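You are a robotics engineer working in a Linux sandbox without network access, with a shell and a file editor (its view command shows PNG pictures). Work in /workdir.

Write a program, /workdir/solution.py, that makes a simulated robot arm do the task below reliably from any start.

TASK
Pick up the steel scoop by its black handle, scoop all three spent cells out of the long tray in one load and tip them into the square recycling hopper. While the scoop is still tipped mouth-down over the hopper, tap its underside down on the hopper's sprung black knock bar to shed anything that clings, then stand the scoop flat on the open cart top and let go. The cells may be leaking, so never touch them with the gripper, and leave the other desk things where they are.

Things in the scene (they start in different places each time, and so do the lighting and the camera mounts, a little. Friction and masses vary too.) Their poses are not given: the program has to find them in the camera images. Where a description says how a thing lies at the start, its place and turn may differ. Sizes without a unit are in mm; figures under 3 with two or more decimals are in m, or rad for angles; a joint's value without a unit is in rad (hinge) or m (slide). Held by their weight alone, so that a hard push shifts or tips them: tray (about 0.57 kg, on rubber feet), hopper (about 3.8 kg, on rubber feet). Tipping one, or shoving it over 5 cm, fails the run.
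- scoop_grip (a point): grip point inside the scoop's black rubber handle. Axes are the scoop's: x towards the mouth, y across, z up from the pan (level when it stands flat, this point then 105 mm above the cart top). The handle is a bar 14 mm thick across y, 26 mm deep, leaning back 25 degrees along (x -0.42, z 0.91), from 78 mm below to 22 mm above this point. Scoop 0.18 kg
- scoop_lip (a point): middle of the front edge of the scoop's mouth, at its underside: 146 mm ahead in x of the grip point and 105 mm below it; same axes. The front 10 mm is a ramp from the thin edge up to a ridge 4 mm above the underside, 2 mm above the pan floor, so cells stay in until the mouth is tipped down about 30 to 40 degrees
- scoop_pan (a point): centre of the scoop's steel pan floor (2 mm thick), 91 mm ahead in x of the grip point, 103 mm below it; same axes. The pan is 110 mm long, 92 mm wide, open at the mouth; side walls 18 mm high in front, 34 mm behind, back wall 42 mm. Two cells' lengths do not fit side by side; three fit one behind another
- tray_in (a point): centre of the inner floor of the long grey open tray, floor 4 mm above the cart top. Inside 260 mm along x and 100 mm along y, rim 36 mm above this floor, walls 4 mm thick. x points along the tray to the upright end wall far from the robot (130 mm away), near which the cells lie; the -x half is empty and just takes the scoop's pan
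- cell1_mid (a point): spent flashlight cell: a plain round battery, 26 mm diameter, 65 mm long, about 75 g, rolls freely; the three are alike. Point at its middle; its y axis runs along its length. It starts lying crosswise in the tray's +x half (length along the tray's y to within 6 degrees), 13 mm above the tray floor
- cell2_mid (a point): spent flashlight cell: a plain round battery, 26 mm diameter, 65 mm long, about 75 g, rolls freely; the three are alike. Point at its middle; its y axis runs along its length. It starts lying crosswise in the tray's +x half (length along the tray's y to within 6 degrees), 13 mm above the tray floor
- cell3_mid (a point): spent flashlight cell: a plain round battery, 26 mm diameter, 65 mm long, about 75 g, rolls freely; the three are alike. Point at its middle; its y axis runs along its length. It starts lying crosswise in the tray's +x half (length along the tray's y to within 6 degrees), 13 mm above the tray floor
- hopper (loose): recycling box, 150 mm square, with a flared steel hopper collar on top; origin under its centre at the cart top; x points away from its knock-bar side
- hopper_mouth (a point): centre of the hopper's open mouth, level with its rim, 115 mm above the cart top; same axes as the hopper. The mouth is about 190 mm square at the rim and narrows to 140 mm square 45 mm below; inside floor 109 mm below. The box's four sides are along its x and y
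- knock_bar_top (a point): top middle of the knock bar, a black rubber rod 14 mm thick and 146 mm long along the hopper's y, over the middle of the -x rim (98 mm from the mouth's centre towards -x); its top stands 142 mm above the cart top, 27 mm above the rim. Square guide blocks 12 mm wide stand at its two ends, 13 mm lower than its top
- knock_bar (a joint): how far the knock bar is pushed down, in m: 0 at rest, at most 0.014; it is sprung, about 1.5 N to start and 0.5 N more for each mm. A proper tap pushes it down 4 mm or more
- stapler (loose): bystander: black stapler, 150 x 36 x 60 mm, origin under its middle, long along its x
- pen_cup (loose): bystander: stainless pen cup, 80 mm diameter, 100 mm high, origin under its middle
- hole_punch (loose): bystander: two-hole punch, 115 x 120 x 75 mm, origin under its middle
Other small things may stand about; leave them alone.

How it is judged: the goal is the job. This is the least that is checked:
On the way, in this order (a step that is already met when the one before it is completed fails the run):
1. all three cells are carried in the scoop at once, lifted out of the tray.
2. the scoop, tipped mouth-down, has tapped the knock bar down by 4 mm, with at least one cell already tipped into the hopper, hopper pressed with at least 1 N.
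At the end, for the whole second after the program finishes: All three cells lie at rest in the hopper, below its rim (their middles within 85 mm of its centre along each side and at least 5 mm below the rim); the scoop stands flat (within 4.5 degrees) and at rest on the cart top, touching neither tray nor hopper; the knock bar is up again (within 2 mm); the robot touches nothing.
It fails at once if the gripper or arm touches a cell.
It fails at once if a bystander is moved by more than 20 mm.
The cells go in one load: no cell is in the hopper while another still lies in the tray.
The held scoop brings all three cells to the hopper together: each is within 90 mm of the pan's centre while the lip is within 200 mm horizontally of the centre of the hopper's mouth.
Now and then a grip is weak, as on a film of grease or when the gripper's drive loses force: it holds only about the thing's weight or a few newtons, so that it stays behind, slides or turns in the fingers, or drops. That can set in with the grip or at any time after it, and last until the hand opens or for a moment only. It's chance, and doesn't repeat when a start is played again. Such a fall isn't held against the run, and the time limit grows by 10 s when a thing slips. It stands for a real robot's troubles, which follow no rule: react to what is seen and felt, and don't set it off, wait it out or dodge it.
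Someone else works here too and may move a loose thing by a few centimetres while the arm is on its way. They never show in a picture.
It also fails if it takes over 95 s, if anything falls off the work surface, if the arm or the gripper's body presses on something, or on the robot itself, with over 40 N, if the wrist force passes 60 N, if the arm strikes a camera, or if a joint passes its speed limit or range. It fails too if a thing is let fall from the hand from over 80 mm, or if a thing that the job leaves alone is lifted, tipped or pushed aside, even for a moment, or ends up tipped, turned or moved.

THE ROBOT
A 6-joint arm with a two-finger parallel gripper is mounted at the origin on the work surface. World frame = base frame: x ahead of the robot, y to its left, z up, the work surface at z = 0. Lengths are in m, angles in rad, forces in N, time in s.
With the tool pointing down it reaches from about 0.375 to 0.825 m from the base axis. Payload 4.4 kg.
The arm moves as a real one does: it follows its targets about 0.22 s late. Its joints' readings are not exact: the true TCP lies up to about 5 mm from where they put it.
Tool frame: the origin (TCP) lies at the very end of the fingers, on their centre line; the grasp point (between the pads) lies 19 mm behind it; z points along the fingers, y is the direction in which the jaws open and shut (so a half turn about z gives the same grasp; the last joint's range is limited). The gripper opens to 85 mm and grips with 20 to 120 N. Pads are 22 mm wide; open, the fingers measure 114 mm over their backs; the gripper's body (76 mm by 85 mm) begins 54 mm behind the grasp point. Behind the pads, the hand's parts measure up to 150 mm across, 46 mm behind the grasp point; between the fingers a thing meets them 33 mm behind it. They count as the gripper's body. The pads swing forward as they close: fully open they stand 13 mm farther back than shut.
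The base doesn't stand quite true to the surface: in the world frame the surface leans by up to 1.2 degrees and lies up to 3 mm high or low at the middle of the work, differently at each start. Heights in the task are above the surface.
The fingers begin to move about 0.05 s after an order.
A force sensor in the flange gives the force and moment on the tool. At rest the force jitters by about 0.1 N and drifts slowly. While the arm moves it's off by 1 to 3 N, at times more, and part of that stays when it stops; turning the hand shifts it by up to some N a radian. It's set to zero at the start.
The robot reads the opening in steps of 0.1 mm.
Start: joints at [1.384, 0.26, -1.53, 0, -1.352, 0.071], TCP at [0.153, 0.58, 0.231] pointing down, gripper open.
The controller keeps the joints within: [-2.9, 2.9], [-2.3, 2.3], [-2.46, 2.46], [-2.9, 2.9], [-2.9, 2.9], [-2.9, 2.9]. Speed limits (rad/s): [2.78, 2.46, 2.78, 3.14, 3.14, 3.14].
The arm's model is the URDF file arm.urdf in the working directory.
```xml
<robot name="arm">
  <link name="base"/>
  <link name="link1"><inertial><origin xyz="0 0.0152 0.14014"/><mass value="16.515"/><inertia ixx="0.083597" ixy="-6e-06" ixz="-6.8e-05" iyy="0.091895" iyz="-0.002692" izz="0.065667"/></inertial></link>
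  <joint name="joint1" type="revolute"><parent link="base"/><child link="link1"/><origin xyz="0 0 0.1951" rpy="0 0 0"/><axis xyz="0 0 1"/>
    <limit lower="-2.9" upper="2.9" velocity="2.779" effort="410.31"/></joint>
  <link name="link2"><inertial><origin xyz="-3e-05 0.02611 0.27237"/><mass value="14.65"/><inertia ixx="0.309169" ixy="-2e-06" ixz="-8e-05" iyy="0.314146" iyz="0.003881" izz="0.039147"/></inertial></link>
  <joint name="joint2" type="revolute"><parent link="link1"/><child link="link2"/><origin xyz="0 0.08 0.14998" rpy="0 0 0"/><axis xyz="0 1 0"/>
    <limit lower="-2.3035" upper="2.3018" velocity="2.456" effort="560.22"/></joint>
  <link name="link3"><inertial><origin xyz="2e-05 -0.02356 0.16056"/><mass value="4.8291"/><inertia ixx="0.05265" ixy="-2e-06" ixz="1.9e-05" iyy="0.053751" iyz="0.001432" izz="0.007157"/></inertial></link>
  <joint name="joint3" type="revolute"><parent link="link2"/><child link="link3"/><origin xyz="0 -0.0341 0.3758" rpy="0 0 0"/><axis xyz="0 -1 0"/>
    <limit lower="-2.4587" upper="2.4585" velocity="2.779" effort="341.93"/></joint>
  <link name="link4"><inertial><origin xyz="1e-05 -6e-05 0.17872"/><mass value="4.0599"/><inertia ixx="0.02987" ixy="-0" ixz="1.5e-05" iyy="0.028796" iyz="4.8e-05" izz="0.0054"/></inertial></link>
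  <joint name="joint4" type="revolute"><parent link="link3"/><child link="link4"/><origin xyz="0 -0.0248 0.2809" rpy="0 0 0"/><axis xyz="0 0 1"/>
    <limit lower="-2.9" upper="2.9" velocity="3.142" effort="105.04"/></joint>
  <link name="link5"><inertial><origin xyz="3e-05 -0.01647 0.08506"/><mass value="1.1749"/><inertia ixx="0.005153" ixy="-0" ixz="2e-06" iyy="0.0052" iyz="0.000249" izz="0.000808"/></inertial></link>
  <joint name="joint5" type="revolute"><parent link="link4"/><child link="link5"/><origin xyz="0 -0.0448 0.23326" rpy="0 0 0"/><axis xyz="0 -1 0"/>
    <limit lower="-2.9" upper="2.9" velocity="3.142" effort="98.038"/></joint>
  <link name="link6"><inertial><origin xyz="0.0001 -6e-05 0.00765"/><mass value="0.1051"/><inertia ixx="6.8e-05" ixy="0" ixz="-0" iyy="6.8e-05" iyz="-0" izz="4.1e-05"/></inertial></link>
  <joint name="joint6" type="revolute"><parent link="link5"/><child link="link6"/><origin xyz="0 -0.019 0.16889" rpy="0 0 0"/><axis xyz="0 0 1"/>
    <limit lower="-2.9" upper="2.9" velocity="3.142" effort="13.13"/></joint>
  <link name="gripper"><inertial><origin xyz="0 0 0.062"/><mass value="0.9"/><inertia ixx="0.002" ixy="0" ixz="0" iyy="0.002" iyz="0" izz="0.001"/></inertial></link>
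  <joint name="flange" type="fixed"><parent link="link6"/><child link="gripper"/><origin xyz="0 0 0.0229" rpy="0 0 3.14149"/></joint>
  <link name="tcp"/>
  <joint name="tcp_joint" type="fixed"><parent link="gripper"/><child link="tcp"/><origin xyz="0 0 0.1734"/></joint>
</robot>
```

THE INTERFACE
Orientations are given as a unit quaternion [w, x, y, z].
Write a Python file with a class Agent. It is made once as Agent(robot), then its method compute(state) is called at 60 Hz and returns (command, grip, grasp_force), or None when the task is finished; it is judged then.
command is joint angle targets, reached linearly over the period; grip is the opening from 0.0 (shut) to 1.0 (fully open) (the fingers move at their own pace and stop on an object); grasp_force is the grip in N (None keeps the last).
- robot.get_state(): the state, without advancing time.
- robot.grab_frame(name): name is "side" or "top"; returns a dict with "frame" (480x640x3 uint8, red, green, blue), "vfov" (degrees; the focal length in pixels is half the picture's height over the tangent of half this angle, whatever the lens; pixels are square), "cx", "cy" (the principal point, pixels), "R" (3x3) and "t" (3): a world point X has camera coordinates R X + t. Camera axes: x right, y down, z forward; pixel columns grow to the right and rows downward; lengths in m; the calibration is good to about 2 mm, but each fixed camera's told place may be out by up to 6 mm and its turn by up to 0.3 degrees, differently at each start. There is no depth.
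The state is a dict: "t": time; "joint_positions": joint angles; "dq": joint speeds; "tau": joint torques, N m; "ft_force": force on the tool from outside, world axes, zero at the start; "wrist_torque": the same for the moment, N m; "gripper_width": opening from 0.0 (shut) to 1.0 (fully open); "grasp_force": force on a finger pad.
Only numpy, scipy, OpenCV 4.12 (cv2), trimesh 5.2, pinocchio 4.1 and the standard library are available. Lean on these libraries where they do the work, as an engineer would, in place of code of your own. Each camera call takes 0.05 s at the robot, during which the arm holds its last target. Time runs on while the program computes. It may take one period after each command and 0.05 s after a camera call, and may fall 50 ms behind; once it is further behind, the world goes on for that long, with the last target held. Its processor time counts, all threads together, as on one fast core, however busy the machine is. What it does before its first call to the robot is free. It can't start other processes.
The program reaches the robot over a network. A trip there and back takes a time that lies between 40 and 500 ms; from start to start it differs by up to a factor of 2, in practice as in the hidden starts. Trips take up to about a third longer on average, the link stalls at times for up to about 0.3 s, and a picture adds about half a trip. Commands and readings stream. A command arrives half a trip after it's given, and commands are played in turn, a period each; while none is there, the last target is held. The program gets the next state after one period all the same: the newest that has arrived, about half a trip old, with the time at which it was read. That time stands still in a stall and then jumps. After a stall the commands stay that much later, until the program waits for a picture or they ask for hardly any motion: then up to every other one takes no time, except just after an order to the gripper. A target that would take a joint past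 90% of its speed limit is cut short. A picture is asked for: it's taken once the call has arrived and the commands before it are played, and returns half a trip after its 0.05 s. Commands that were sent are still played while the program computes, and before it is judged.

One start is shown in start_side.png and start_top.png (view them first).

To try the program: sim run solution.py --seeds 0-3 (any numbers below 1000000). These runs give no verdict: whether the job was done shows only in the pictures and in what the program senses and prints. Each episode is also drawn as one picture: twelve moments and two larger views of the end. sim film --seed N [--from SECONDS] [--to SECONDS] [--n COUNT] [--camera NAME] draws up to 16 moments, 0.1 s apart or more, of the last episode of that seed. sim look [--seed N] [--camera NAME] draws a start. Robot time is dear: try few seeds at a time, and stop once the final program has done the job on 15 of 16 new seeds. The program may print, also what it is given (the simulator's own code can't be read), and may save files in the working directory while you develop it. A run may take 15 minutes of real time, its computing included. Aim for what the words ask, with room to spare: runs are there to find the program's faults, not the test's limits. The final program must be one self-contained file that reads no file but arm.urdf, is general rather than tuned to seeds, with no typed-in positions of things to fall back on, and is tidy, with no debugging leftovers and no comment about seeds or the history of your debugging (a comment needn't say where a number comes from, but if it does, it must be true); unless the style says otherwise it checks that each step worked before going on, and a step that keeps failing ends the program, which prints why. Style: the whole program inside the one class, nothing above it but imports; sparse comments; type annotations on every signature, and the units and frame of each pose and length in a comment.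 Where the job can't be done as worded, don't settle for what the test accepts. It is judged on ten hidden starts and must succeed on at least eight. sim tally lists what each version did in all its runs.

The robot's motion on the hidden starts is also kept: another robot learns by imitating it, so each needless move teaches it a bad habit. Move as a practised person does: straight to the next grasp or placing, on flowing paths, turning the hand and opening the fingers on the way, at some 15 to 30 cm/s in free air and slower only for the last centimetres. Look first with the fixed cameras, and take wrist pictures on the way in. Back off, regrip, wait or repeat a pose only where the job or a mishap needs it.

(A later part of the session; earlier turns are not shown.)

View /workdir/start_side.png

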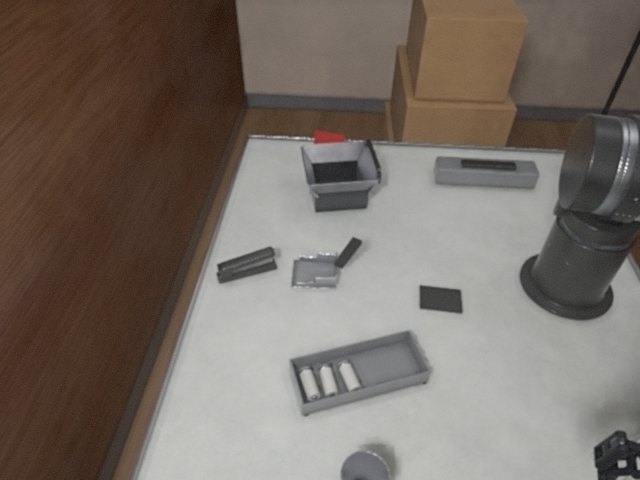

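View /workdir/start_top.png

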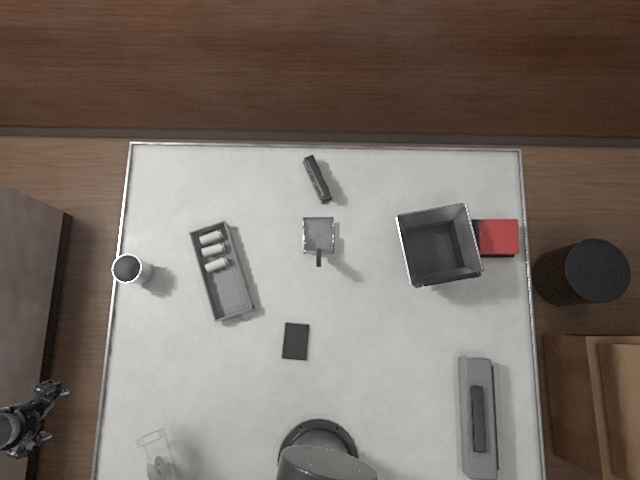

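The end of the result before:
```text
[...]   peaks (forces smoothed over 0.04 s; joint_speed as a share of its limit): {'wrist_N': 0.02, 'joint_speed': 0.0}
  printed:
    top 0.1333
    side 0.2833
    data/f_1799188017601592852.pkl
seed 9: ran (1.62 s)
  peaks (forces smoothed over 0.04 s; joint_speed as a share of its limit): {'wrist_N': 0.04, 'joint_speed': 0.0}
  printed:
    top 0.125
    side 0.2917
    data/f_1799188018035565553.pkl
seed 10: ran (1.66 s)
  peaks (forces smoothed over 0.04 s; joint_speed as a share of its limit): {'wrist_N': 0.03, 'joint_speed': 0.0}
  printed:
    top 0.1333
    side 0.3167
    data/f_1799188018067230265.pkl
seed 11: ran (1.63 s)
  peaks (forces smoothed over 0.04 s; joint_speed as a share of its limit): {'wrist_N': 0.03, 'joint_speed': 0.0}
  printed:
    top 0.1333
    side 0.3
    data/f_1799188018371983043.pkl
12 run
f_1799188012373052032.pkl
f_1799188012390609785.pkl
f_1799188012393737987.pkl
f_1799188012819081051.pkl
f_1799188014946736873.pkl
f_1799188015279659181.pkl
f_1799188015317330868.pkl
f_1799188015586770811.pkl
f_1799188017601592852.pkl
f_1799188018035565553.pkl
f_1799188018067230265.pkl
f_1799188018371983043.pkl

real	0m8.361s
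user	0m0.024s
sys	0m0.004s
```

```bash
cd /workdir/data; i=0; for k in 393737987 390609785 373052032 819081051 946736873 317330868 279659181 586770811 601592852 035565553 067230265 371983043; do mv f_*$k.pkl s$i.pkl; i=$((i+1)); done; cd ..
cat > dev/m.py <<'E'
import pickle,numpy as np,cv2
np.set_printoptions(precision=3,suppress=True)
D=[pickle.load(open(f'data/s{i}.pkl','rb')) for i in range(12)]
for n in ('top','side'):
    for d in D[:4]:
        c=d[n];print(n,c.keys(),c['vfov'],c['cx'],c['cy'],-np.array(c['R']).T@c['t'],np.array(c['R']).ravel())
print(D[0]['st'])
for n,(y0,y1,x0,x1) in (('top',(120,420,80,580)),('side',(110,480,130,630))):
    im=np.vstack([np.hstack([D[r*3+c][n]['frame'][y0:y1,x0:x1] for c in range(3)]) for r in range(4)])
    cv2.imwrite(f'pics/m_{n}.png',im[...,::-1])
E
python3 dev/m.py
```

View /workdir/pics/m_top.png

View /workdir/pics/m_side.png

```text
top dict_keys(['frame', 'vfov', 'cx', 'cy', 'R', 't']) 58.09149430622831 320.0177649239638 239.84619328177817 [ 0.354 -0.018  1.225] [-0.025 -1.    -0.013 -0.977  0.027 -0.213  0.213  0.008 -0.977]
top dict_keys(['frame', 'vfov', 'cx', 'cy', 'R', 't']) 58.09149430622831 320.0177649239638 239.84619328177817 [0.357 0.007 1.248] [-0.04  -0.999 -0.008 -0.978  0.04  -0.205  0.205 -0.    -0.979]
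top dict_keys(['frame', 'vfov', 'cx', 'cy', 'R', 't']) 58.09149430622831 320.0177649239638 239.84619328177817 [0.343 0.005 1.248] [-0.102 -0.995 -0.012 -0.97   0.102 -0.22   0.22  -0.011 -0.975]
top dict_keys(['frame', 'vfov', 'cx', 'cy', 'R', 't']) 58.09149430622831 320.0177649239638 239.84619328177817 [ 0.336 -0.001  1.243] [ 0.023 -1.    -0.011 -0.978 -0.02  -0.207  0.207  0.016 -0.978]
side dict_keys(['frame', 'vfov', 'cx', 'cy', 'R', 't']) 52.7368973495424 318.9916169218825 240.1469650473415 [0.541 0.821 0.891] [-0.996 -0.084  0.015 -0.069  0.683 -0.727  0.051 -0.725 -0.686]
side dict_keys(['frame', 'vfov', 'cx', 'cy', 'R', 't']) 52.7368973495424 318.9916169218825 240.1469650473415 [0.555 0.846 0.894] [-0.999 -0.051  0.001 -0.035  0.682 -0.73   0.036 -0.729 -0.683]
side dict_keys(['frame', 'vfov', 'cx', 'cy', 'R', 't']) 52.7368973495424 318.9916169218825 240.1469650473415 [0.533 0.837 0.927] [-0.996 -0.092 -0.002 -0.062  0.692 -0.719  0.068 -0.716 -0.695]
side dict_keys(['frame', 'vfov', 'cx', 'cy', 'R', 't']) 52.7368973495424 318.9916169218825 240.1469650473415 [0.503 0.85  0.881] [-0.997 -0.08  -0.013 -0.043  0.658 -0.752  0.068 -0.749 -0.66 ]
{'t': 0.0, 'joint_positions': array([ 1.384,  0.261, -1.53 ,  0.   , -1.352,  0.071]), 'dq': array([ 0., -0., -0.,  0., -0.,  0.]), 'tau': array([  0.052, -73.799,  46.411,  -1.332,  -0.057,   0.005]), 'ft_force': array([0., 0., 0.]), 'wrist_torque': array([-0.   , -0.001,  0.001]), 'grasp_force': 0.0, 'gripper_width': 0.9993676814988289}
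```

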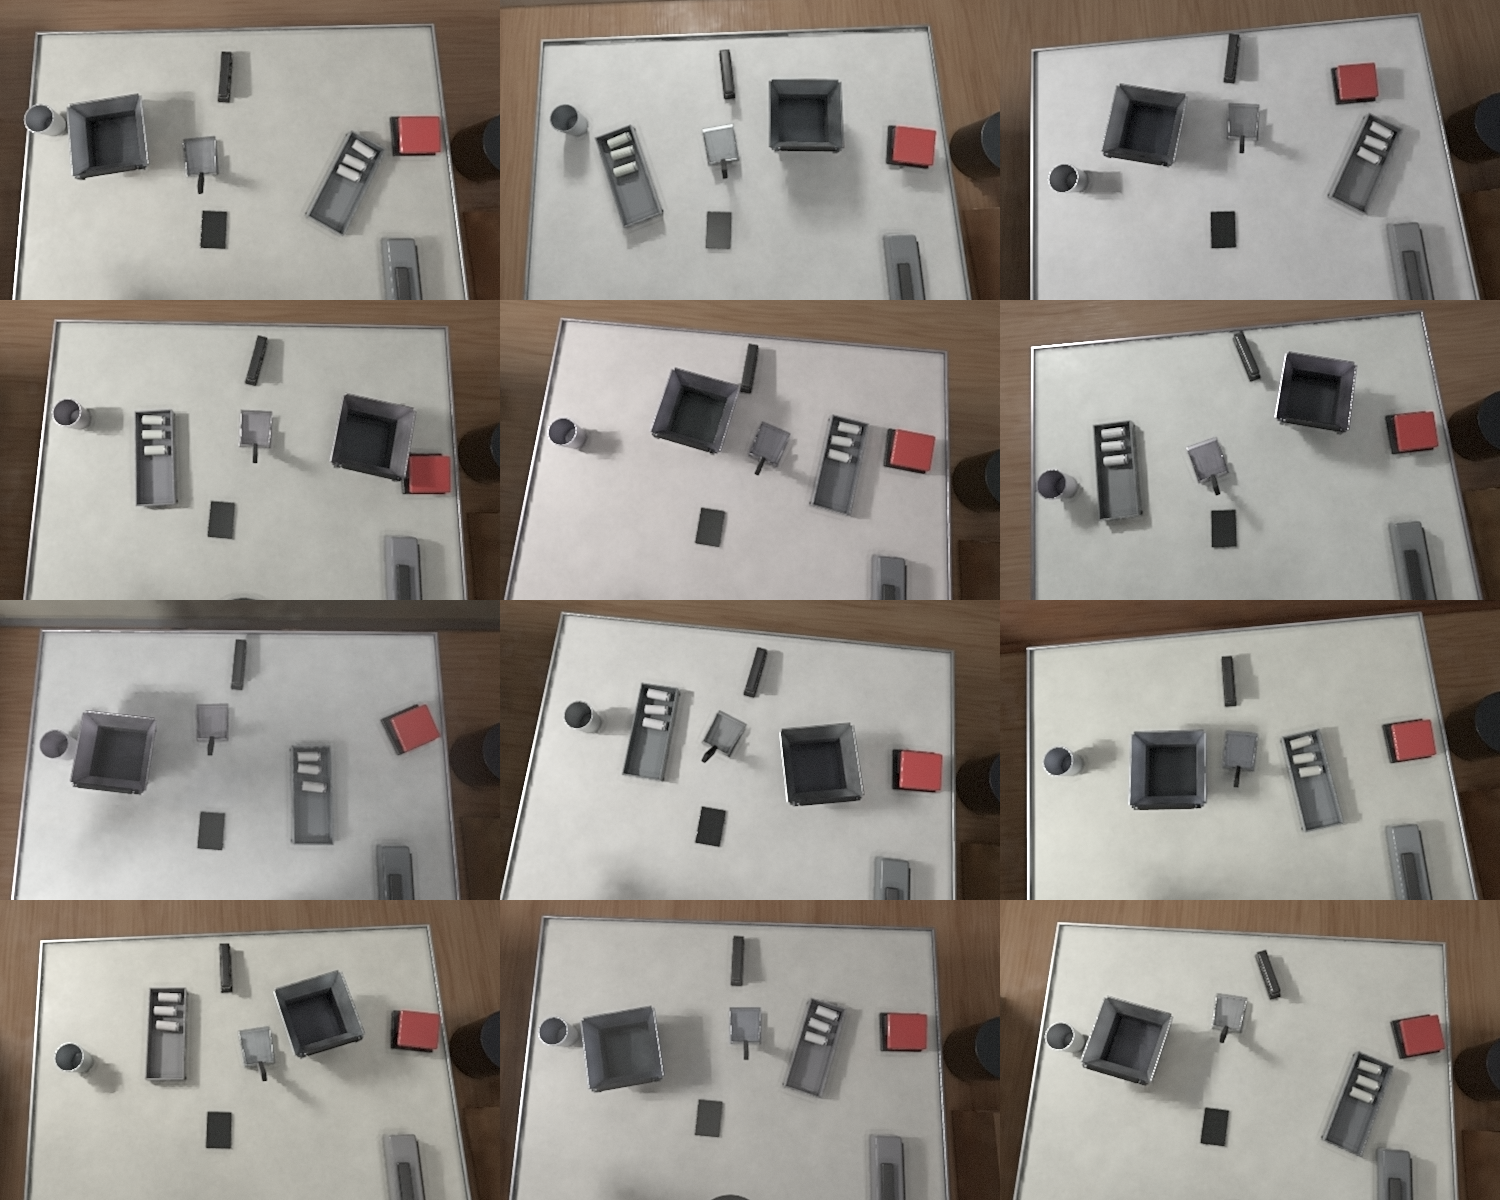

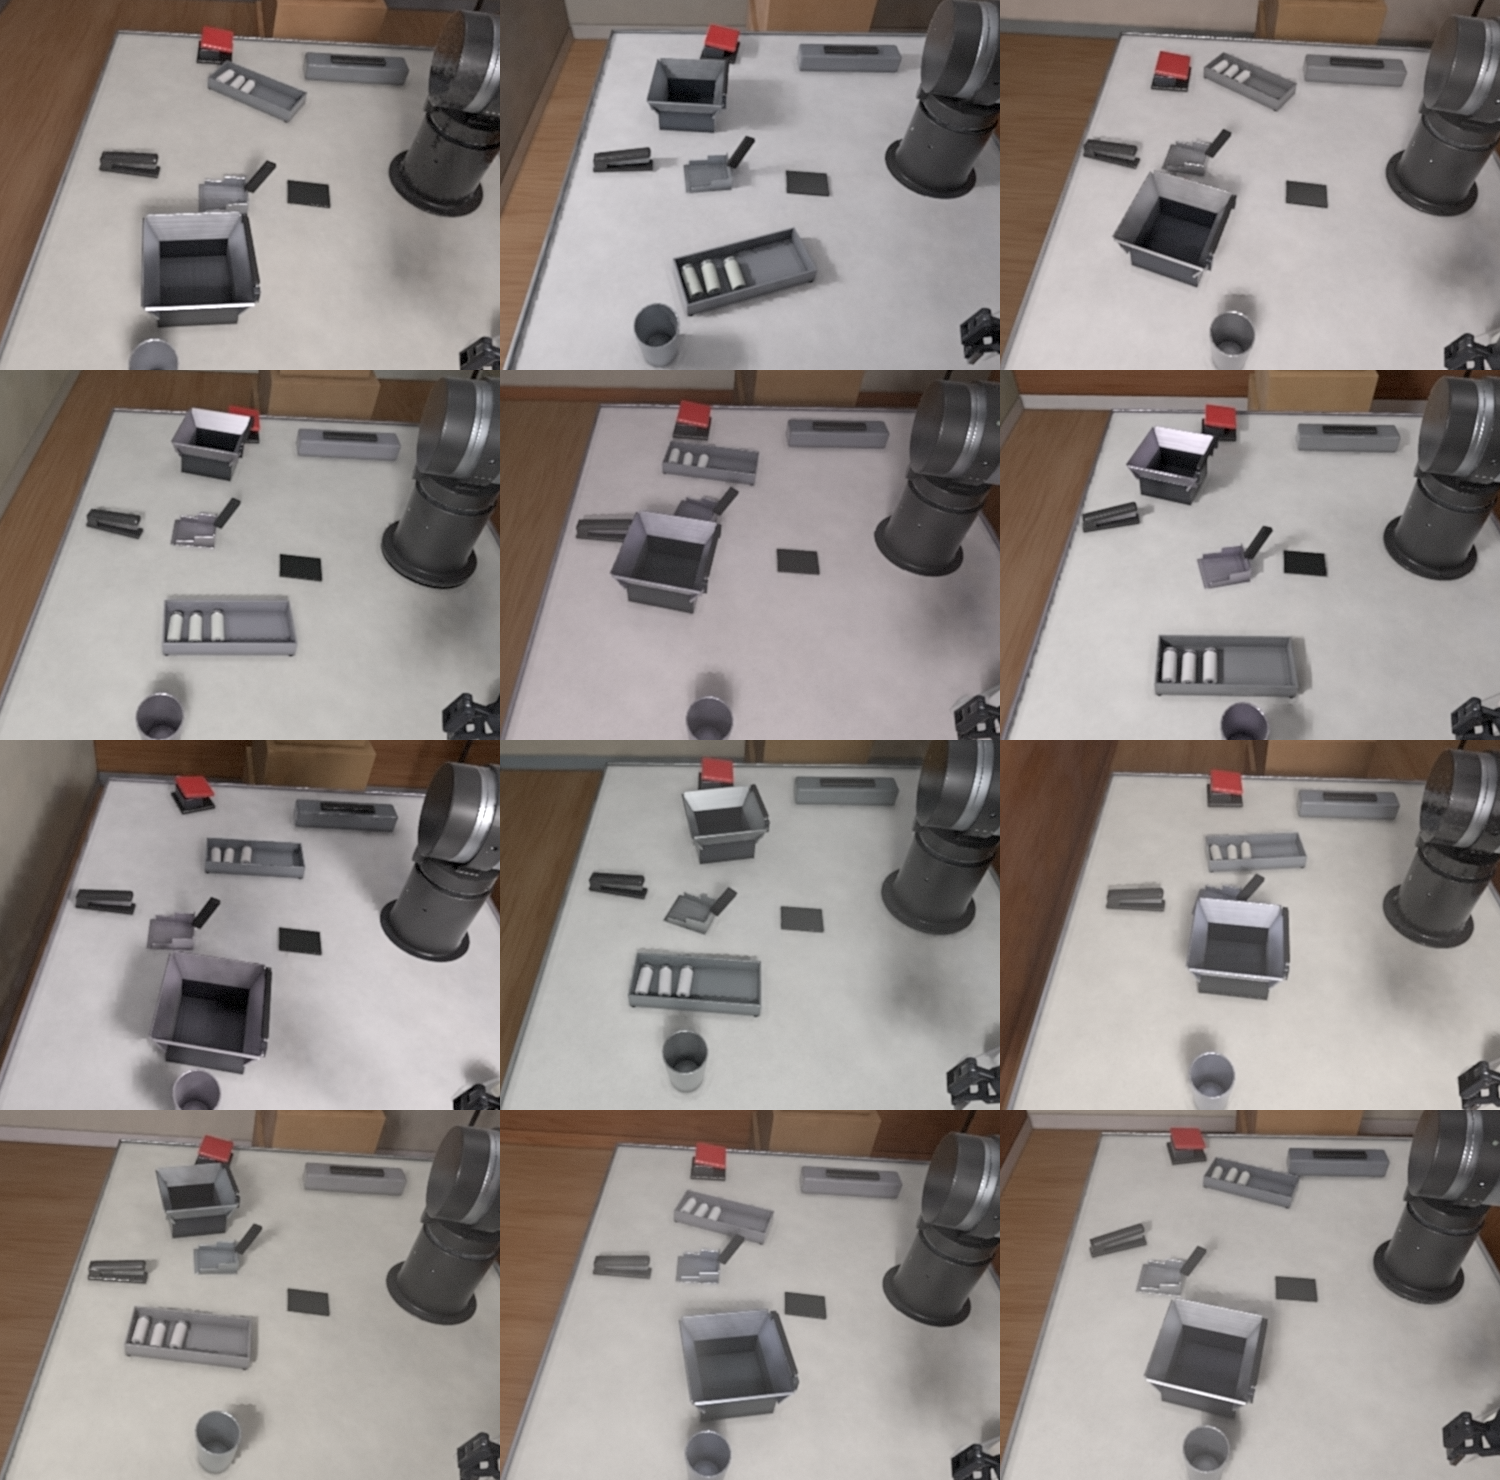

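```bash
cd /workdir; cat > dev/m2.py <<'E'
import pickle,numpy as np,cv2
D=[pickle.load(open(f'data/s{i}.pkl','rb')) for i in range(12)]
def crop(i,n,x,y,r): return cv2.resize(D[i][n]['frame'][y-r:y+r,x-r:x+r],(500,500),interpolation=cv2.INTER_CUBIC)
im=np.vstack([np.hstack([crop(1,'top',302,270,36),crop(1,'side',348,275,45),crop(5,'side',365,298,45)]),
np.hstack([crop(1,'top',210,295,62),crop(5,'side',358,400,80),crop(0,'top',422,300,62)]),
np.hstack([crop(1,'top',386,236,50),crop(0,'side',330,378,70),crop(7,'side',355,195,55)])])
cv2.imwrite('pics/z.png',im[...,::-1])
E
python3 dev/m2.py
```

View /workdir/pics/z.png

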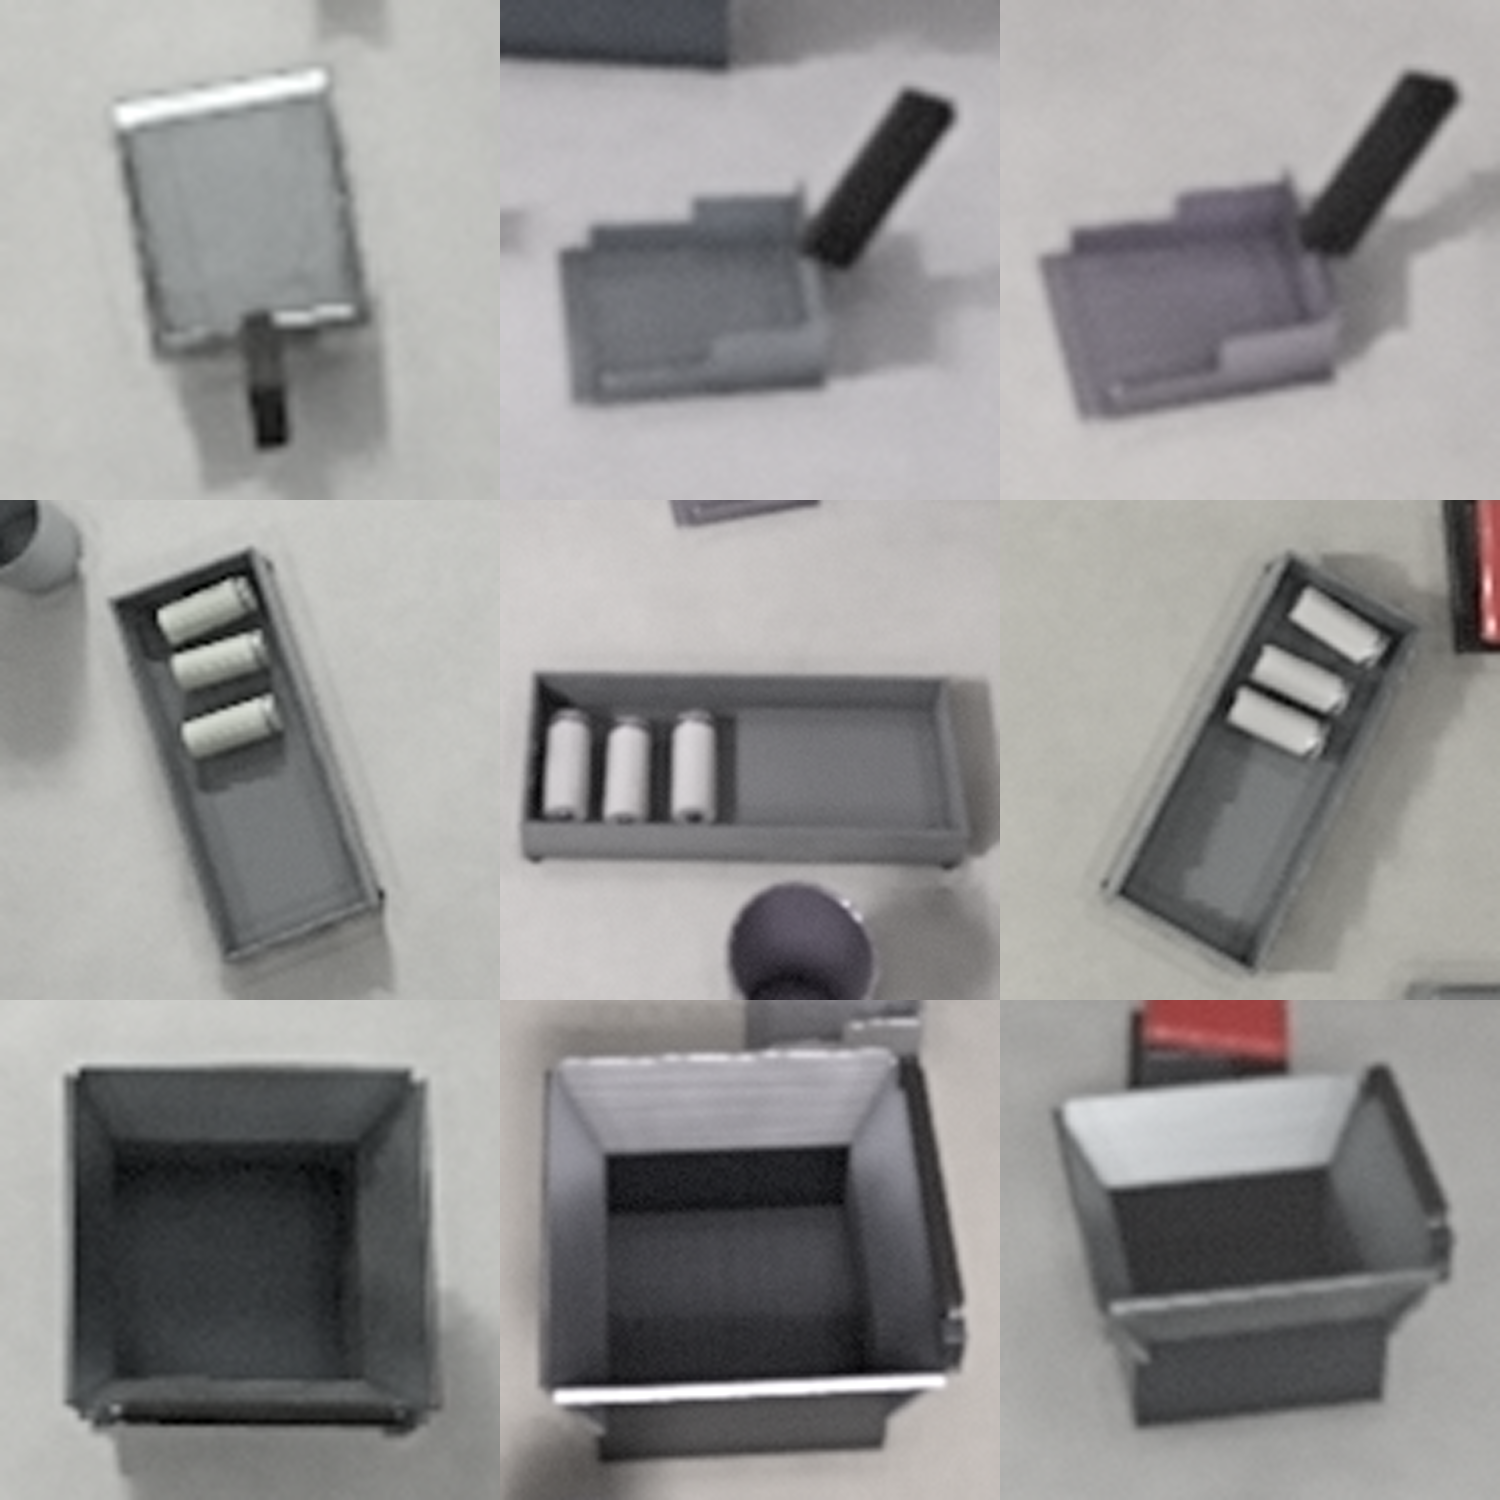

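```bash
cd /workdir; cat > dev/vis.py <<'E'
import itertools
from typing import Any, Callable
import cv2
import numpy as np
import pinocchio as pin
from scipy.optimize import least_squares

class Vis:
    def __init__(self):
        cv2.setNumThreads(1)
        box=self.box
        collar=np.vstack([box(-73,73,-73,73,70,70)[::2],box(-97,97,-97,97,114,116)])
        handle=self.apply(self.pose(0,0,0.105,pitch=-np.radians(25)),box(-13,13,-7,7,-78,22))-[0.146,0,0]
        self.models={'tray':[box(-134,134,-54,54,1,40)],
          'hopper':[box(-75,75,-75,75,1,70),collar,box(-104,-92,-73,73,129,141),box(-106,-90,-85,85,105,129)],
          'scoop':[box(-110,0,-46,46,0,1),box(-110,-10,44,46,0,18),box(-110,-10,-46,-44,0,18),
                   box(-110,-62,44,46,0,34),box(-110,-62,-46,-44,0,34),box(-110,-108,-46,46,0,42),handle]}
        self.fix={'top':pin.SE3.Identity(),'side':pin.SE3.Identity()}
        self.table=pin.SE3.Identity()
    @staticmethod
    def box(*b): return np.array(list(itertools.product(b[0:2],b[2:4],b[4:6])))/1000
    @staticmethod
    def pose(x=0.,y=0.,z=0.,roll=0.,pitch=0.,yaw=0.): return pin.SE3(pin.rpy.rpyToMatrix(float(roll),float(pitch),float(yaw)),np.array([x,y,z],float))
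    @staticmethod
    def apply(T,p): return p@T.rotation.T+T.translation
    def load(self,d):
        self.views={}
        for n in ('top','side'):
            s=d[n]
            g=cv2.cvtColor(s['frame'],cv2.COLOR_RGB2GRAY).astype(np.float32)
            self.views[n]=dict(grey=cv2.GaussianBlur(g,(0,0),0.6),rgb=s['frame'],f=240/np.tan(np.radians(s['vfov'])/2),c=np.array([s['cx'],s['cy']]),
               eye=self.fix[n]*pin.SE3(np.array(s['R']),np.array(s['t'])),arm=np.zeros(g.shape,np.uint8))
    def project(self,v,p):
        c=self.apply(v['eye'],p); return c[:,:2]/c[:,2:]*v['f']+v['c']
    @staticmethod
    def sample(im,px,mode=cv2.INTER_LINEAR):
        return cv2.remap(im,px.astype(np.float32).reshape(len(px),-1,2),None,mode,borderMode=cv2.BORDER_REPLICATE).reshape(px.shape[:-1])
    def rectangles(self,length,width,height,count):
        v=self.views['top']; step=0.004; n=320; mid=np.array([0.55,0.0])
        ax=(np.arange(n)-n/2)*step
        gx,gy=np.meshgrid(ax+mid[0],ax+mid[1])
        px=self.project(v,self.apply(self.table,np.c_[gx.ravel(),gy.ravel(),np.full(n*n,height)])).reshape(n,n,2)
        plan=cv2.GaussianBlur(np.log(self.sample(v['grey'],px)+20),(0,0),1.0)
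        a,b=round(length/step/2),round(width/step/2); found=[]
        for yaw in range(-90,0 if a==b else 90,5):
            M=cv2.getRotationMatrix2D((n/2,n/2),yaw,1); im=cv2.warpAffine(plan,M,(n,n),borderMode=cv2.BORDER_REPLICATE)
            dx=cv2.blur(np.clip(cv2.Sobel(im,-1,1,0),-.2,.7),(1,2*b-1)); dy=cv2.blur(np.clip(cv2.Sobel(im,-1,0,1),-.2,.7),(2*a-1,1))
            sides=np.array([np.roll(dx,-a,1),-np.roll(dx,a,1),np.roll(dy,-b,0),-np.roll(dy,b,0)])
            dx=cv2.blur(np.clip(cv2.Sobel(im,-1,1,0),-.7,.7),(1,2*b-1)); dy=cv2.blur(np.clip(cv2.Sobel(im,-1,0,1),-.7,.7),(2*a-1,1))
            sides=np.array([np.roll(dx,-a,1),-np.roll(dx,a,1),np.roll(dy,-b,0),-np.roll(dy,b,0)])
            sc=sides.mean(0)+0.5*sides.min(0)
            back=cv2.invertAffineTransform(M)
            for r,c in np.argwhere((sc==cv2.dilate(sc,np.ones((9,9))))&(sc>0.25)):
                xy=(back@[c,r,1]-n/2)*step+mid
                if 0.3<np.hypot(*xy)<0.95: found.append((sc[r,c],*xy,np.radians(yaw)))
        out=[]
        for s,x,y,yaw in sorted(found,reverse=True):
            if all(np.hypot(x-o[0],y-o[1])>0.03 or abs(np.sin((yaw-o[2])*(2 if a==b else 1)))>0.6 for o in out): out.append((x,y,yaw,s))
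            if len(out)==count: break
        return out
    def outline(self,v,name,T,hidden=None,gap=2.5):
        pts,nrm,hulls=[],[],[]
        for part in self.models[name]:
            px=self.project(v,self.apply(T,part))
            i=cv2.convexHull(px.astype(np.float32),returnPoints=False).ravel(); j=np.roll(i,-1)
            d=px[j]-px[i]; L=np.hypot(*d.T)+1e-9; out=np.c_[d[:,1],-d[:,0]]/L[:,None]
            hulls.append((out,(out*px[i]).sum(1)))
            k=(L/gap).astype(int); e=np.repeat(np.arange(len(i)),k)
            s=((np.arange(len(e))-(np.cumsum(k)-k)[e]+0.5)/k[e])[:,None]
            pts.append(part[i[e]]*(1-s)+part[j[e]]*s); nrm.append(out[e])
        pts,nrm=np.vstack(pts),np.vstack(nrm)
        px=self.project(v,self.apply(T,pts))
        keep=np.ones(len(px),bool)
        for out,off in hulls:
            for d in (0.3,2.0): keep&=((px+d*nrm)@out.T>off).any(1)
        keep&=((px>3)&(px<[636,476])).all(1)
        if hidden is not None: keep&=self.sample(hidden,px,cv2.INTER_NEAREST)==0
        return pts[keep],nrm[keep]
    def mask(self,v,poses):
        m=v['arm'].copy()
        for name,T in poses.items():
            for part in self.models[name]:
                h=cv2.convexHull(self.project(v,self.apply(T,part)).round().astype(np.int32))
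                cv2.fillConvexPoly(m,h,1); cv2.polylines(m,[h],True,1,5)
        return m
    def edges(self,v,name,T,reach,hidden=None):
        pts,nrm=self.outline(v,name,T,hidden)
        if not len(pts): return pts,nrm,np.zeros((0,2)),np.zeros(0)
        px=self.project(v,self.apply(T,pts))
        s=np.arange(-reach-1,reach+1.01,0.5)
        line=px[:,None]+s[:,None]*nrm[:,None]; tan=nrm[:,None,::-1]*[0.7,-0.7]
        prof=self.sample(v['grey'],line+tan,cv2.INTER_CUBIC)+self.sample(v['grey'],line-tan,cv2.INTER_CUBIC)
        g=(prof[:,2:]-prof[:,:-2])/prof.max(1,keepdims=True)
        l,m,r=g[:,:-2],g[:,1:-1],g[:,2:]; s=s[2:-2]
        sc=np.where((m>=l)&(m>r),np.minimum(m,0.15),0)*np.exp(-0.5*(s/reach)**2*1.5)
        k=sc.argmax(1); i=np.arange(len(k)); l,m,r=l[i,k],m[i,k],r[i,k]
        off=s[k]+np.clip(0.25*(r-l)/np.maximum(2*m-l-r,1e-6),-.25,.25)
        w=np.clip((m-0.02)/0.05,0,1)*(sc[i,k]>0)
        return pts,nrm,px+off[:,None]*nrm,w
    def misfit(self,v,T,e,scale=None):
        pts,nrm,px,w=e
        r=((self.project(v,self.apply(T,pts))-px)*nrm).sum(1)
        if scale is None: return r
        return w*np.sign(r)*np.sqrt(np.log1p((r/scale)**2))*0.5
    def fit(self,name,T0,sigma,reaches,hidden):
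        sigma=np.array(sigma); free=np.flatnonzero(sigma); x=np.zeros(len(free))
        def at(x):
            d=np.zeros(6); d[free]=x*sigma[free]; return T0*self.pose(*d)
        for reach in reaches:
            E={n:self.edges(v,name,at(x),reach,hidden[n]) for n,v in self.views.items()}
            def res(x):
                T=at(x); return np.concatenate([x]+[self.misfit(v,T,E[n],reach/4) for n,v in self.views.items()])
            x=least_squares(res,x,method='lm',max_nfev=5*(len(x)+1),ftol=1e-3).x
        T=at(x)
        good={n:E[n][3]*(abs(self.misfit(v,T,E[n]))<1.0) for n,v in self.views.items()}
        return T,good
    def find(self,name,others):
        L,W,H,turns={'tray':(.268,.108,.035,1),'hopper':(.2,.2,.115,4),'scoop':(.11,.094,.015,2)}[name]
        hidden={n:self.mask(v,others) for n,v in self.views.items()}
        res=[]
        for x,y,yaw,s in self.rectangles(L,W,H,{'tray':3,'hopper':1,'scoop':6}[name]):
            if any(np.hypot(*(T.translation[:2]-[x,y]))<0.08 for T in others.values()): continue
            for k in range(turns):
                T,good=self.fit(name,self.table*self.pose(x,y,yaw=yaw+2*np.pi*k/turns),[.01,.01,.01,0,0,.1],(5,2.5),hidden)
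                g=np.concatenate(list(good.values()))
                res.append((g.sum()/(len(g)+10),T,s))
        res.sort(key=lambda r:-r[0])
        T=res[0][1]
        print(' ',name,T.translation.round(3),np.degrees(pin.rpy.matrixToRpy(T.rotation)[2]).round(1),[(round(float(r[0]),2),round(float(r[2]),2)) for r in res[:4]])
        return T
    def survey(self):
        P={}
        for name in ('hopper','tray','scoop'): P[name]=self.find(name,dict(P))
        flat={n:self.pose(*T.translation[:2],yaw=pin.rpy.matrixToRpy(T.rotation)[2]) for n,T in P.items()}
        hid={(n,c):self.mask(v,{k:T for k,T in P.items() if k!=n}) for n in P for c,v in self.views.items()}
        sig=np.r_[[.003]*3,[.0025]*3,[.003]*3,[.0025]*3,.002,.01,.01,[.05,.05,.3]*3]
        def at(x):
            d=x*sig
            fix={'top':self.pose(*d[:6]),'side':self.pose(*d[6:12])}
            table=self.pose(.55,0,*d[12:15])*self.pose(-.55)
            return fix,table,{n:table*flat[n]*self.pose(a,b,yaw=c) for n,(a,b,c) in zip(flat,d[15:].reshape(3,3))}
        x=np.zeros(24); V=self.views
        for reach in (3,2,2):
            E={(n,c):self.edges(V[c],n,P[n],reach,hid[n,c]) for n,c in hid}
            def res(x):
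                fix,table,P=at(x); V={c:{**v,'eye':fix[c]*v['eye']} for c,v in self.views.items()}
                return np.concatenate([x]+[self.misfit(V[c],P[n],e,reach/4) for (n,c),e in E.items()])
            sol=least_squares(res,x,method='lm',max_nfev=150,ftol=1e-4); x=sol.x
            fix,table,P=at(x); V={c:{**v,'eye':fix[c]*v['eye']} for c,v in self.views.items()}
        self.fix,self.table,self.P,self.views,self.E=fix,table,P,V,E
        sd=np.sqrt(np.diag(np.linalg.inv(sol.jac.T@sol.jac)))*sig
        print('  x',x[:13].round(1),'tilt',np.degrees(x*sig)[13:15].round(2),np.degrees(sd[13:15]).round(2))
    def draw(self,c,name,T,e=None,size=400,r=None):
        v=self.views[c]; allp=self.project(v,self.apply(T,np.vstack(self.models[name])))
        m=(allp.max(0)+allp.min(0))/2; r=r or (allp.max(0)-allp.min(0)).max()/2+8; k=size/2/r
        M=np.array([[k,0,size/2-k*m[0]],[0,k,size/2-k*m[1]]])
        im=cv2.warpAffine(v['rgb'][...,::-1].copy(),M,(size,size),flags=cv2.INTER_CUBIC)
        e=e or self.edges(v,name,T,2)
        for p,q,w in zip(self.project(v,self.apply(T,e[0])),e[2],e[3]):
            if w>.3: cv2.circle(im,tuple((M@[*q,1]).round().astype(int).tolist()),1,(0,255,0),-1)
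            cv2.circle(im,tuple((M@[*p,1]).round().astype(int).tolist()),1,(0,0,255),-1)
        return im
if __name__=='__main__':
    import pickle,time
    np.set_printoptions(suppress=True,linewidth=200)
    rows=[]
    for i in range(12):
        V=Vis(); V.load(pickle.load(open(f'data/s{i}.pkl','rb'))); t=time.process_time(); print(i); V.survey(); print('  time',time.process_time()-t)
        rows.append(np.hstack([V.draw(c,n,V.P[n],V.E[n,c],330) for n in V.P for c in V.views]))
    for k in range(3): cv2.imwrite(f'pics/fit{k}.png',np.vstack(rows[4*k:4*k+4]))
E
OMP_NUM_THREADS=1 python3 dev/vis.py
```

View /workdir/pics/fit0.png

```text
0
  hopper [0.557 0.347 0.025] 98.1 [(0.56, 0.69), (0.49, 0.69), (0.46, 0.69), (0.36, 0.69)]
  tray [ 0.431 -0.288  0.   ] -30.5 [(0.76, 0.82), (0.43, 0.71)]
  scoop [ 0.498 -0.644  0.003] -0.5 [(0.43, 0.74), (0.26, 0.74), (0.18, 0.66), (0.16, 0.66)]
  x [-0.9 -0.  -1.4  0.4 -0.5 -1.4 -0.1 -1.4  0.1 -0.4  1.   0.7  1.5] tilt [ 2.34 -0.07] [0.18 0.32]
  time 0.383936225
1
  hopper [ 0.608 -0.171  0.005] -2.5 [(0.62, 1.03), (0.61, 1.03), (0.58, 1.03), (0.52, 1.03)]
  tray [0.464 0.324 0.009] 18.8 [(0.68, 0.8), (0.53, 0.66), (0.43, 0.8)]
  scoop [ 0.49  -0.639 -0.001] -178.8 [(0.29, 0.81), (0.24, 0.71), (0.23, 0.81), (0.15, 0.71)]
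  x [-1.2 -0.2 -0.   0.1 -1.   0.5  0.3 -0.1  1.5  0.1  0.  -0.5 -0.6] tilt [-0.09  0.53] [0.22 0.31]
  time 0.32383248900000006
2
  hopper [ 0.62   0.251 -0.003] -15.0 [(0.66, 0.86), (0.55, 0.86), (0.51, 0.86), (0.49, 0.86)]
  tray [ 0.461 -0.348 -0.014] -32.7 [(0.79, 0.89), (0.45, 0.45)]
  scoop [ 0.517 -0.647 -0.006] 179.3 [(0.42, 0.7), (0.35, 0.7), (0.2, 0.6), (0.18, 0.68)]
  x [-1.   0.3  0.7 -0.5 -0.9 -0.4  0.   0.9  2.4 -0.9  0.1  0.5 -2. ] tilt [-0.26  0.03] [0.2  0.32]
  time 0.433347763
3
  hopper [ 0.542 -0.339 -0.006] -11.8 [(0.57, 0.63), (0.41, 0.63), (0.41, 0.63), (0.39, 0.63)]
  tray [0.478 0.254 0.005] 4.6 [(0.59, 0.74), (0.43, 0.63), (0.39, 0.49)]
  scoop [ 0.566  0.276 -0.002] 3.7 [(0.78, 0.82), (0.38, 0.73), (0.32, 0.73), (0.23, 0.58)]
  x [-0.1  0.2  1.3 -0.2 -0.7 -0.7  0.1 -0.2 -0.   0.   0.6  0.7 -0.7] tilt [ 1.18 -0.19] [0.2  0.35]
  time 0.3477147569999999
4
  hopper [0.616 0.139 0.003] -101.8 [(0.45, 0.71), (0.43, 0.71), (0.42, 0.71), (0.4, 0.71)]
  tray [ 0.519 -0.278 -0.   ] -9.5 [(0.68, 0.86), (0.41, 0.73), (0.24, 0.53)]
  scoop [ 0.488 -0.641  0.015] 0.1 [(0.44, 0.83), (0.24, 0.62), (0.22, 0.83), (0.21, 0.79)]
  x [-0.   0.1 -0.3  0.1  0.1  0.1 -0.1 -0.4 -0.4 -0.1 -0.1 -0.2  0.5] tilt [ 1.02 -0.21] [0.28 0.34]
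  time 0.39636310500000005
5
  hopper [ 0.646 -0.213 -0.001] -105.8 [(0.61, 0.77), (0.59, 0.77), (0.55, 0.77), (0.44, 0.77)]
  tray [0.5   0.352 0.   ] 1.9 [(0.83, 0.55), (0.68, 0.7), (0.37, 0.77)]
  scoop [ 0.494 -0.656 -0.024] -1.0 [(0.38, 0.82), (0.33, 0.67), (0.3, 0.82), (0.29, 0.67)]
  x [-0.4  0.  -0.4  0.  -0.3  0.6 -0.   0.4  0.9 -0.3 -0.5 -0.3 -0.3] tilt [-0.12 -0.17] [0.22 0.29]
  time 0.34383134500000034
6
  hopper [0.511 0.326 0.008] -95.8 [(0.57, 0.74), (0.56, 0.74), (0.48, 0.74), (0.42, 0.74)]
  tray [ 0.413 -0.209 -0.002] 0.2 [(0.71, 0.94), (0.29, 0.46)]
  scoop [ 0.512 -0.661 -0.014] 0.9 [(0.41, 0.58), (0.26, 0.58), (0.25, 0.67), (0.18, 0.67)]
  x [ 0.3  0.2 -0.2  0.   0.5 -0.1 -0.2 -0.7 -0.9 -0.2  0.  -0.2  0.9] tilt [1.33 0.33] [0.18 0.34]
  time 0.335557788
7
  hopper [ 0.504 -0.207 -0.01 ] 11.1 [(0.68, 0.71), (0.47, 0.71), (0.35, 0.71), (0.3, 0.71)]
  tray [ 0.556  0.264 -0.003] -2.6 [(0.79, 0.8), (0.36, 0.46), (0.28, 0.82)]
  scoop [ 0.493 -0.643  0.004] -0.5 [(0.4, 0.75), (0.23, 0.75), (0.21, 0.88), (0.19, 0.78)]
  x [ 0.3  0.5  0.8 -0.  -0.4  0.6 -0.3  0.5  0.   0.5 -0.5 -0.5 -0.8] tilt [-0.2  -0.42] [0.2 0.3]
  time 0.39812993600000013
8
  hopper [0.487 0.183 0.006] -3.9 [(0.55, 0.6), (0.46, 0.6), (0.41, 0.6), (0.38, 0.6)]
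  tray [ 0.425 -0.191  0.01 ] 7.1 [(0.6, 0.72), (0.57, 0.88), (0.41, 0.51)]
  scoop [ 0.509 -0.636  0.01 ] -0.1 [(0.37, 0.74), (0.36, 0.74), (0.22, 0.58), (0.16, 0.58)]
  x [-0.3 -0.1  1.8  0.2  0.2  0.9  0.5 -1.1 -0.7  0.6 -0.1 -0.8 -0.3] tilt [0.28 0.24] [0.24 0.32]
  time 0.34487791499999965
9
  hopper [ 0.611 -0.217 -0.015] -165.1 [(0.5, 0.93), (0.49, 0.93), (0.45, 0.93), (0.4, 0.93)]
  tray [0.58  0.207 0.021] -1.8 [(0.53, 0.62), (0.4, 0.72), (0.21, 0.44)]
  scoop [ 0.686  0.223 -0.007] -1.9 [(0.69, 0.88), (0.34, 0.82), (0.28, 0.82), (0.26, 0.6)]
  x [ 0.6 -0.3  2.   0.1  0.   0.3  0.6  0.7 -0.4 -0.4  0.5 -0.1 -1.4] tilt [0.93 0.54] [0.24 0.39]
  time 0.3582336060000002
10
  hopper [ 0.495  0.303 -0.002] 12.4 [(0.53, 0.65), (0.53, 0.65), (0.48, 0.65), (0.35, 0.65)]
  tray [ 0.518 -0.221 -0.004] -15.2 [(0.7, 0.73), (0.51, 0.75), (0.45, 0.58)]
  scoop [ 0.506 -0.644  0.003] 0.3 [(0.37, 0.76), (0.22, 0.58), (0.21, 0.76), (0.21, 0.58)]
  x [ 0.3 -0.1  1.8  0.1  0.4  1.   0.4  0.  -0.4 -0.  -0.1 -1.  -1. ] tilt [-0.    0.96] [0.21 0.33]
  time 0.3727734859999998
11
  hopper [0.523 0.318 0.002] -13.7 [(0.36, 0.65), (0.36, 0.65), (0.34, 0.65), (0.32, 0.65)]
  tray [ 0.395 -0.324 -0.002] -20.8 [(0.68, 0.93), (0.38, 0.55), (0.2, 0.55)]
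  scoop [ 0.501 -0.637  0.001] -0.5 [(0.4, 0.76), (0.34, 0.76), (0.25, 0.6), (0.13, 0.6)]
  x [-0.3  1.   1.2 -0.9 -0.5  0.  -0.8 -0.5 -0.   0.4 -0.8  0.1 -0.7] tilt [ 0.59 -0.27] [0.2  0.34]
  time 0.38084574300000007
```

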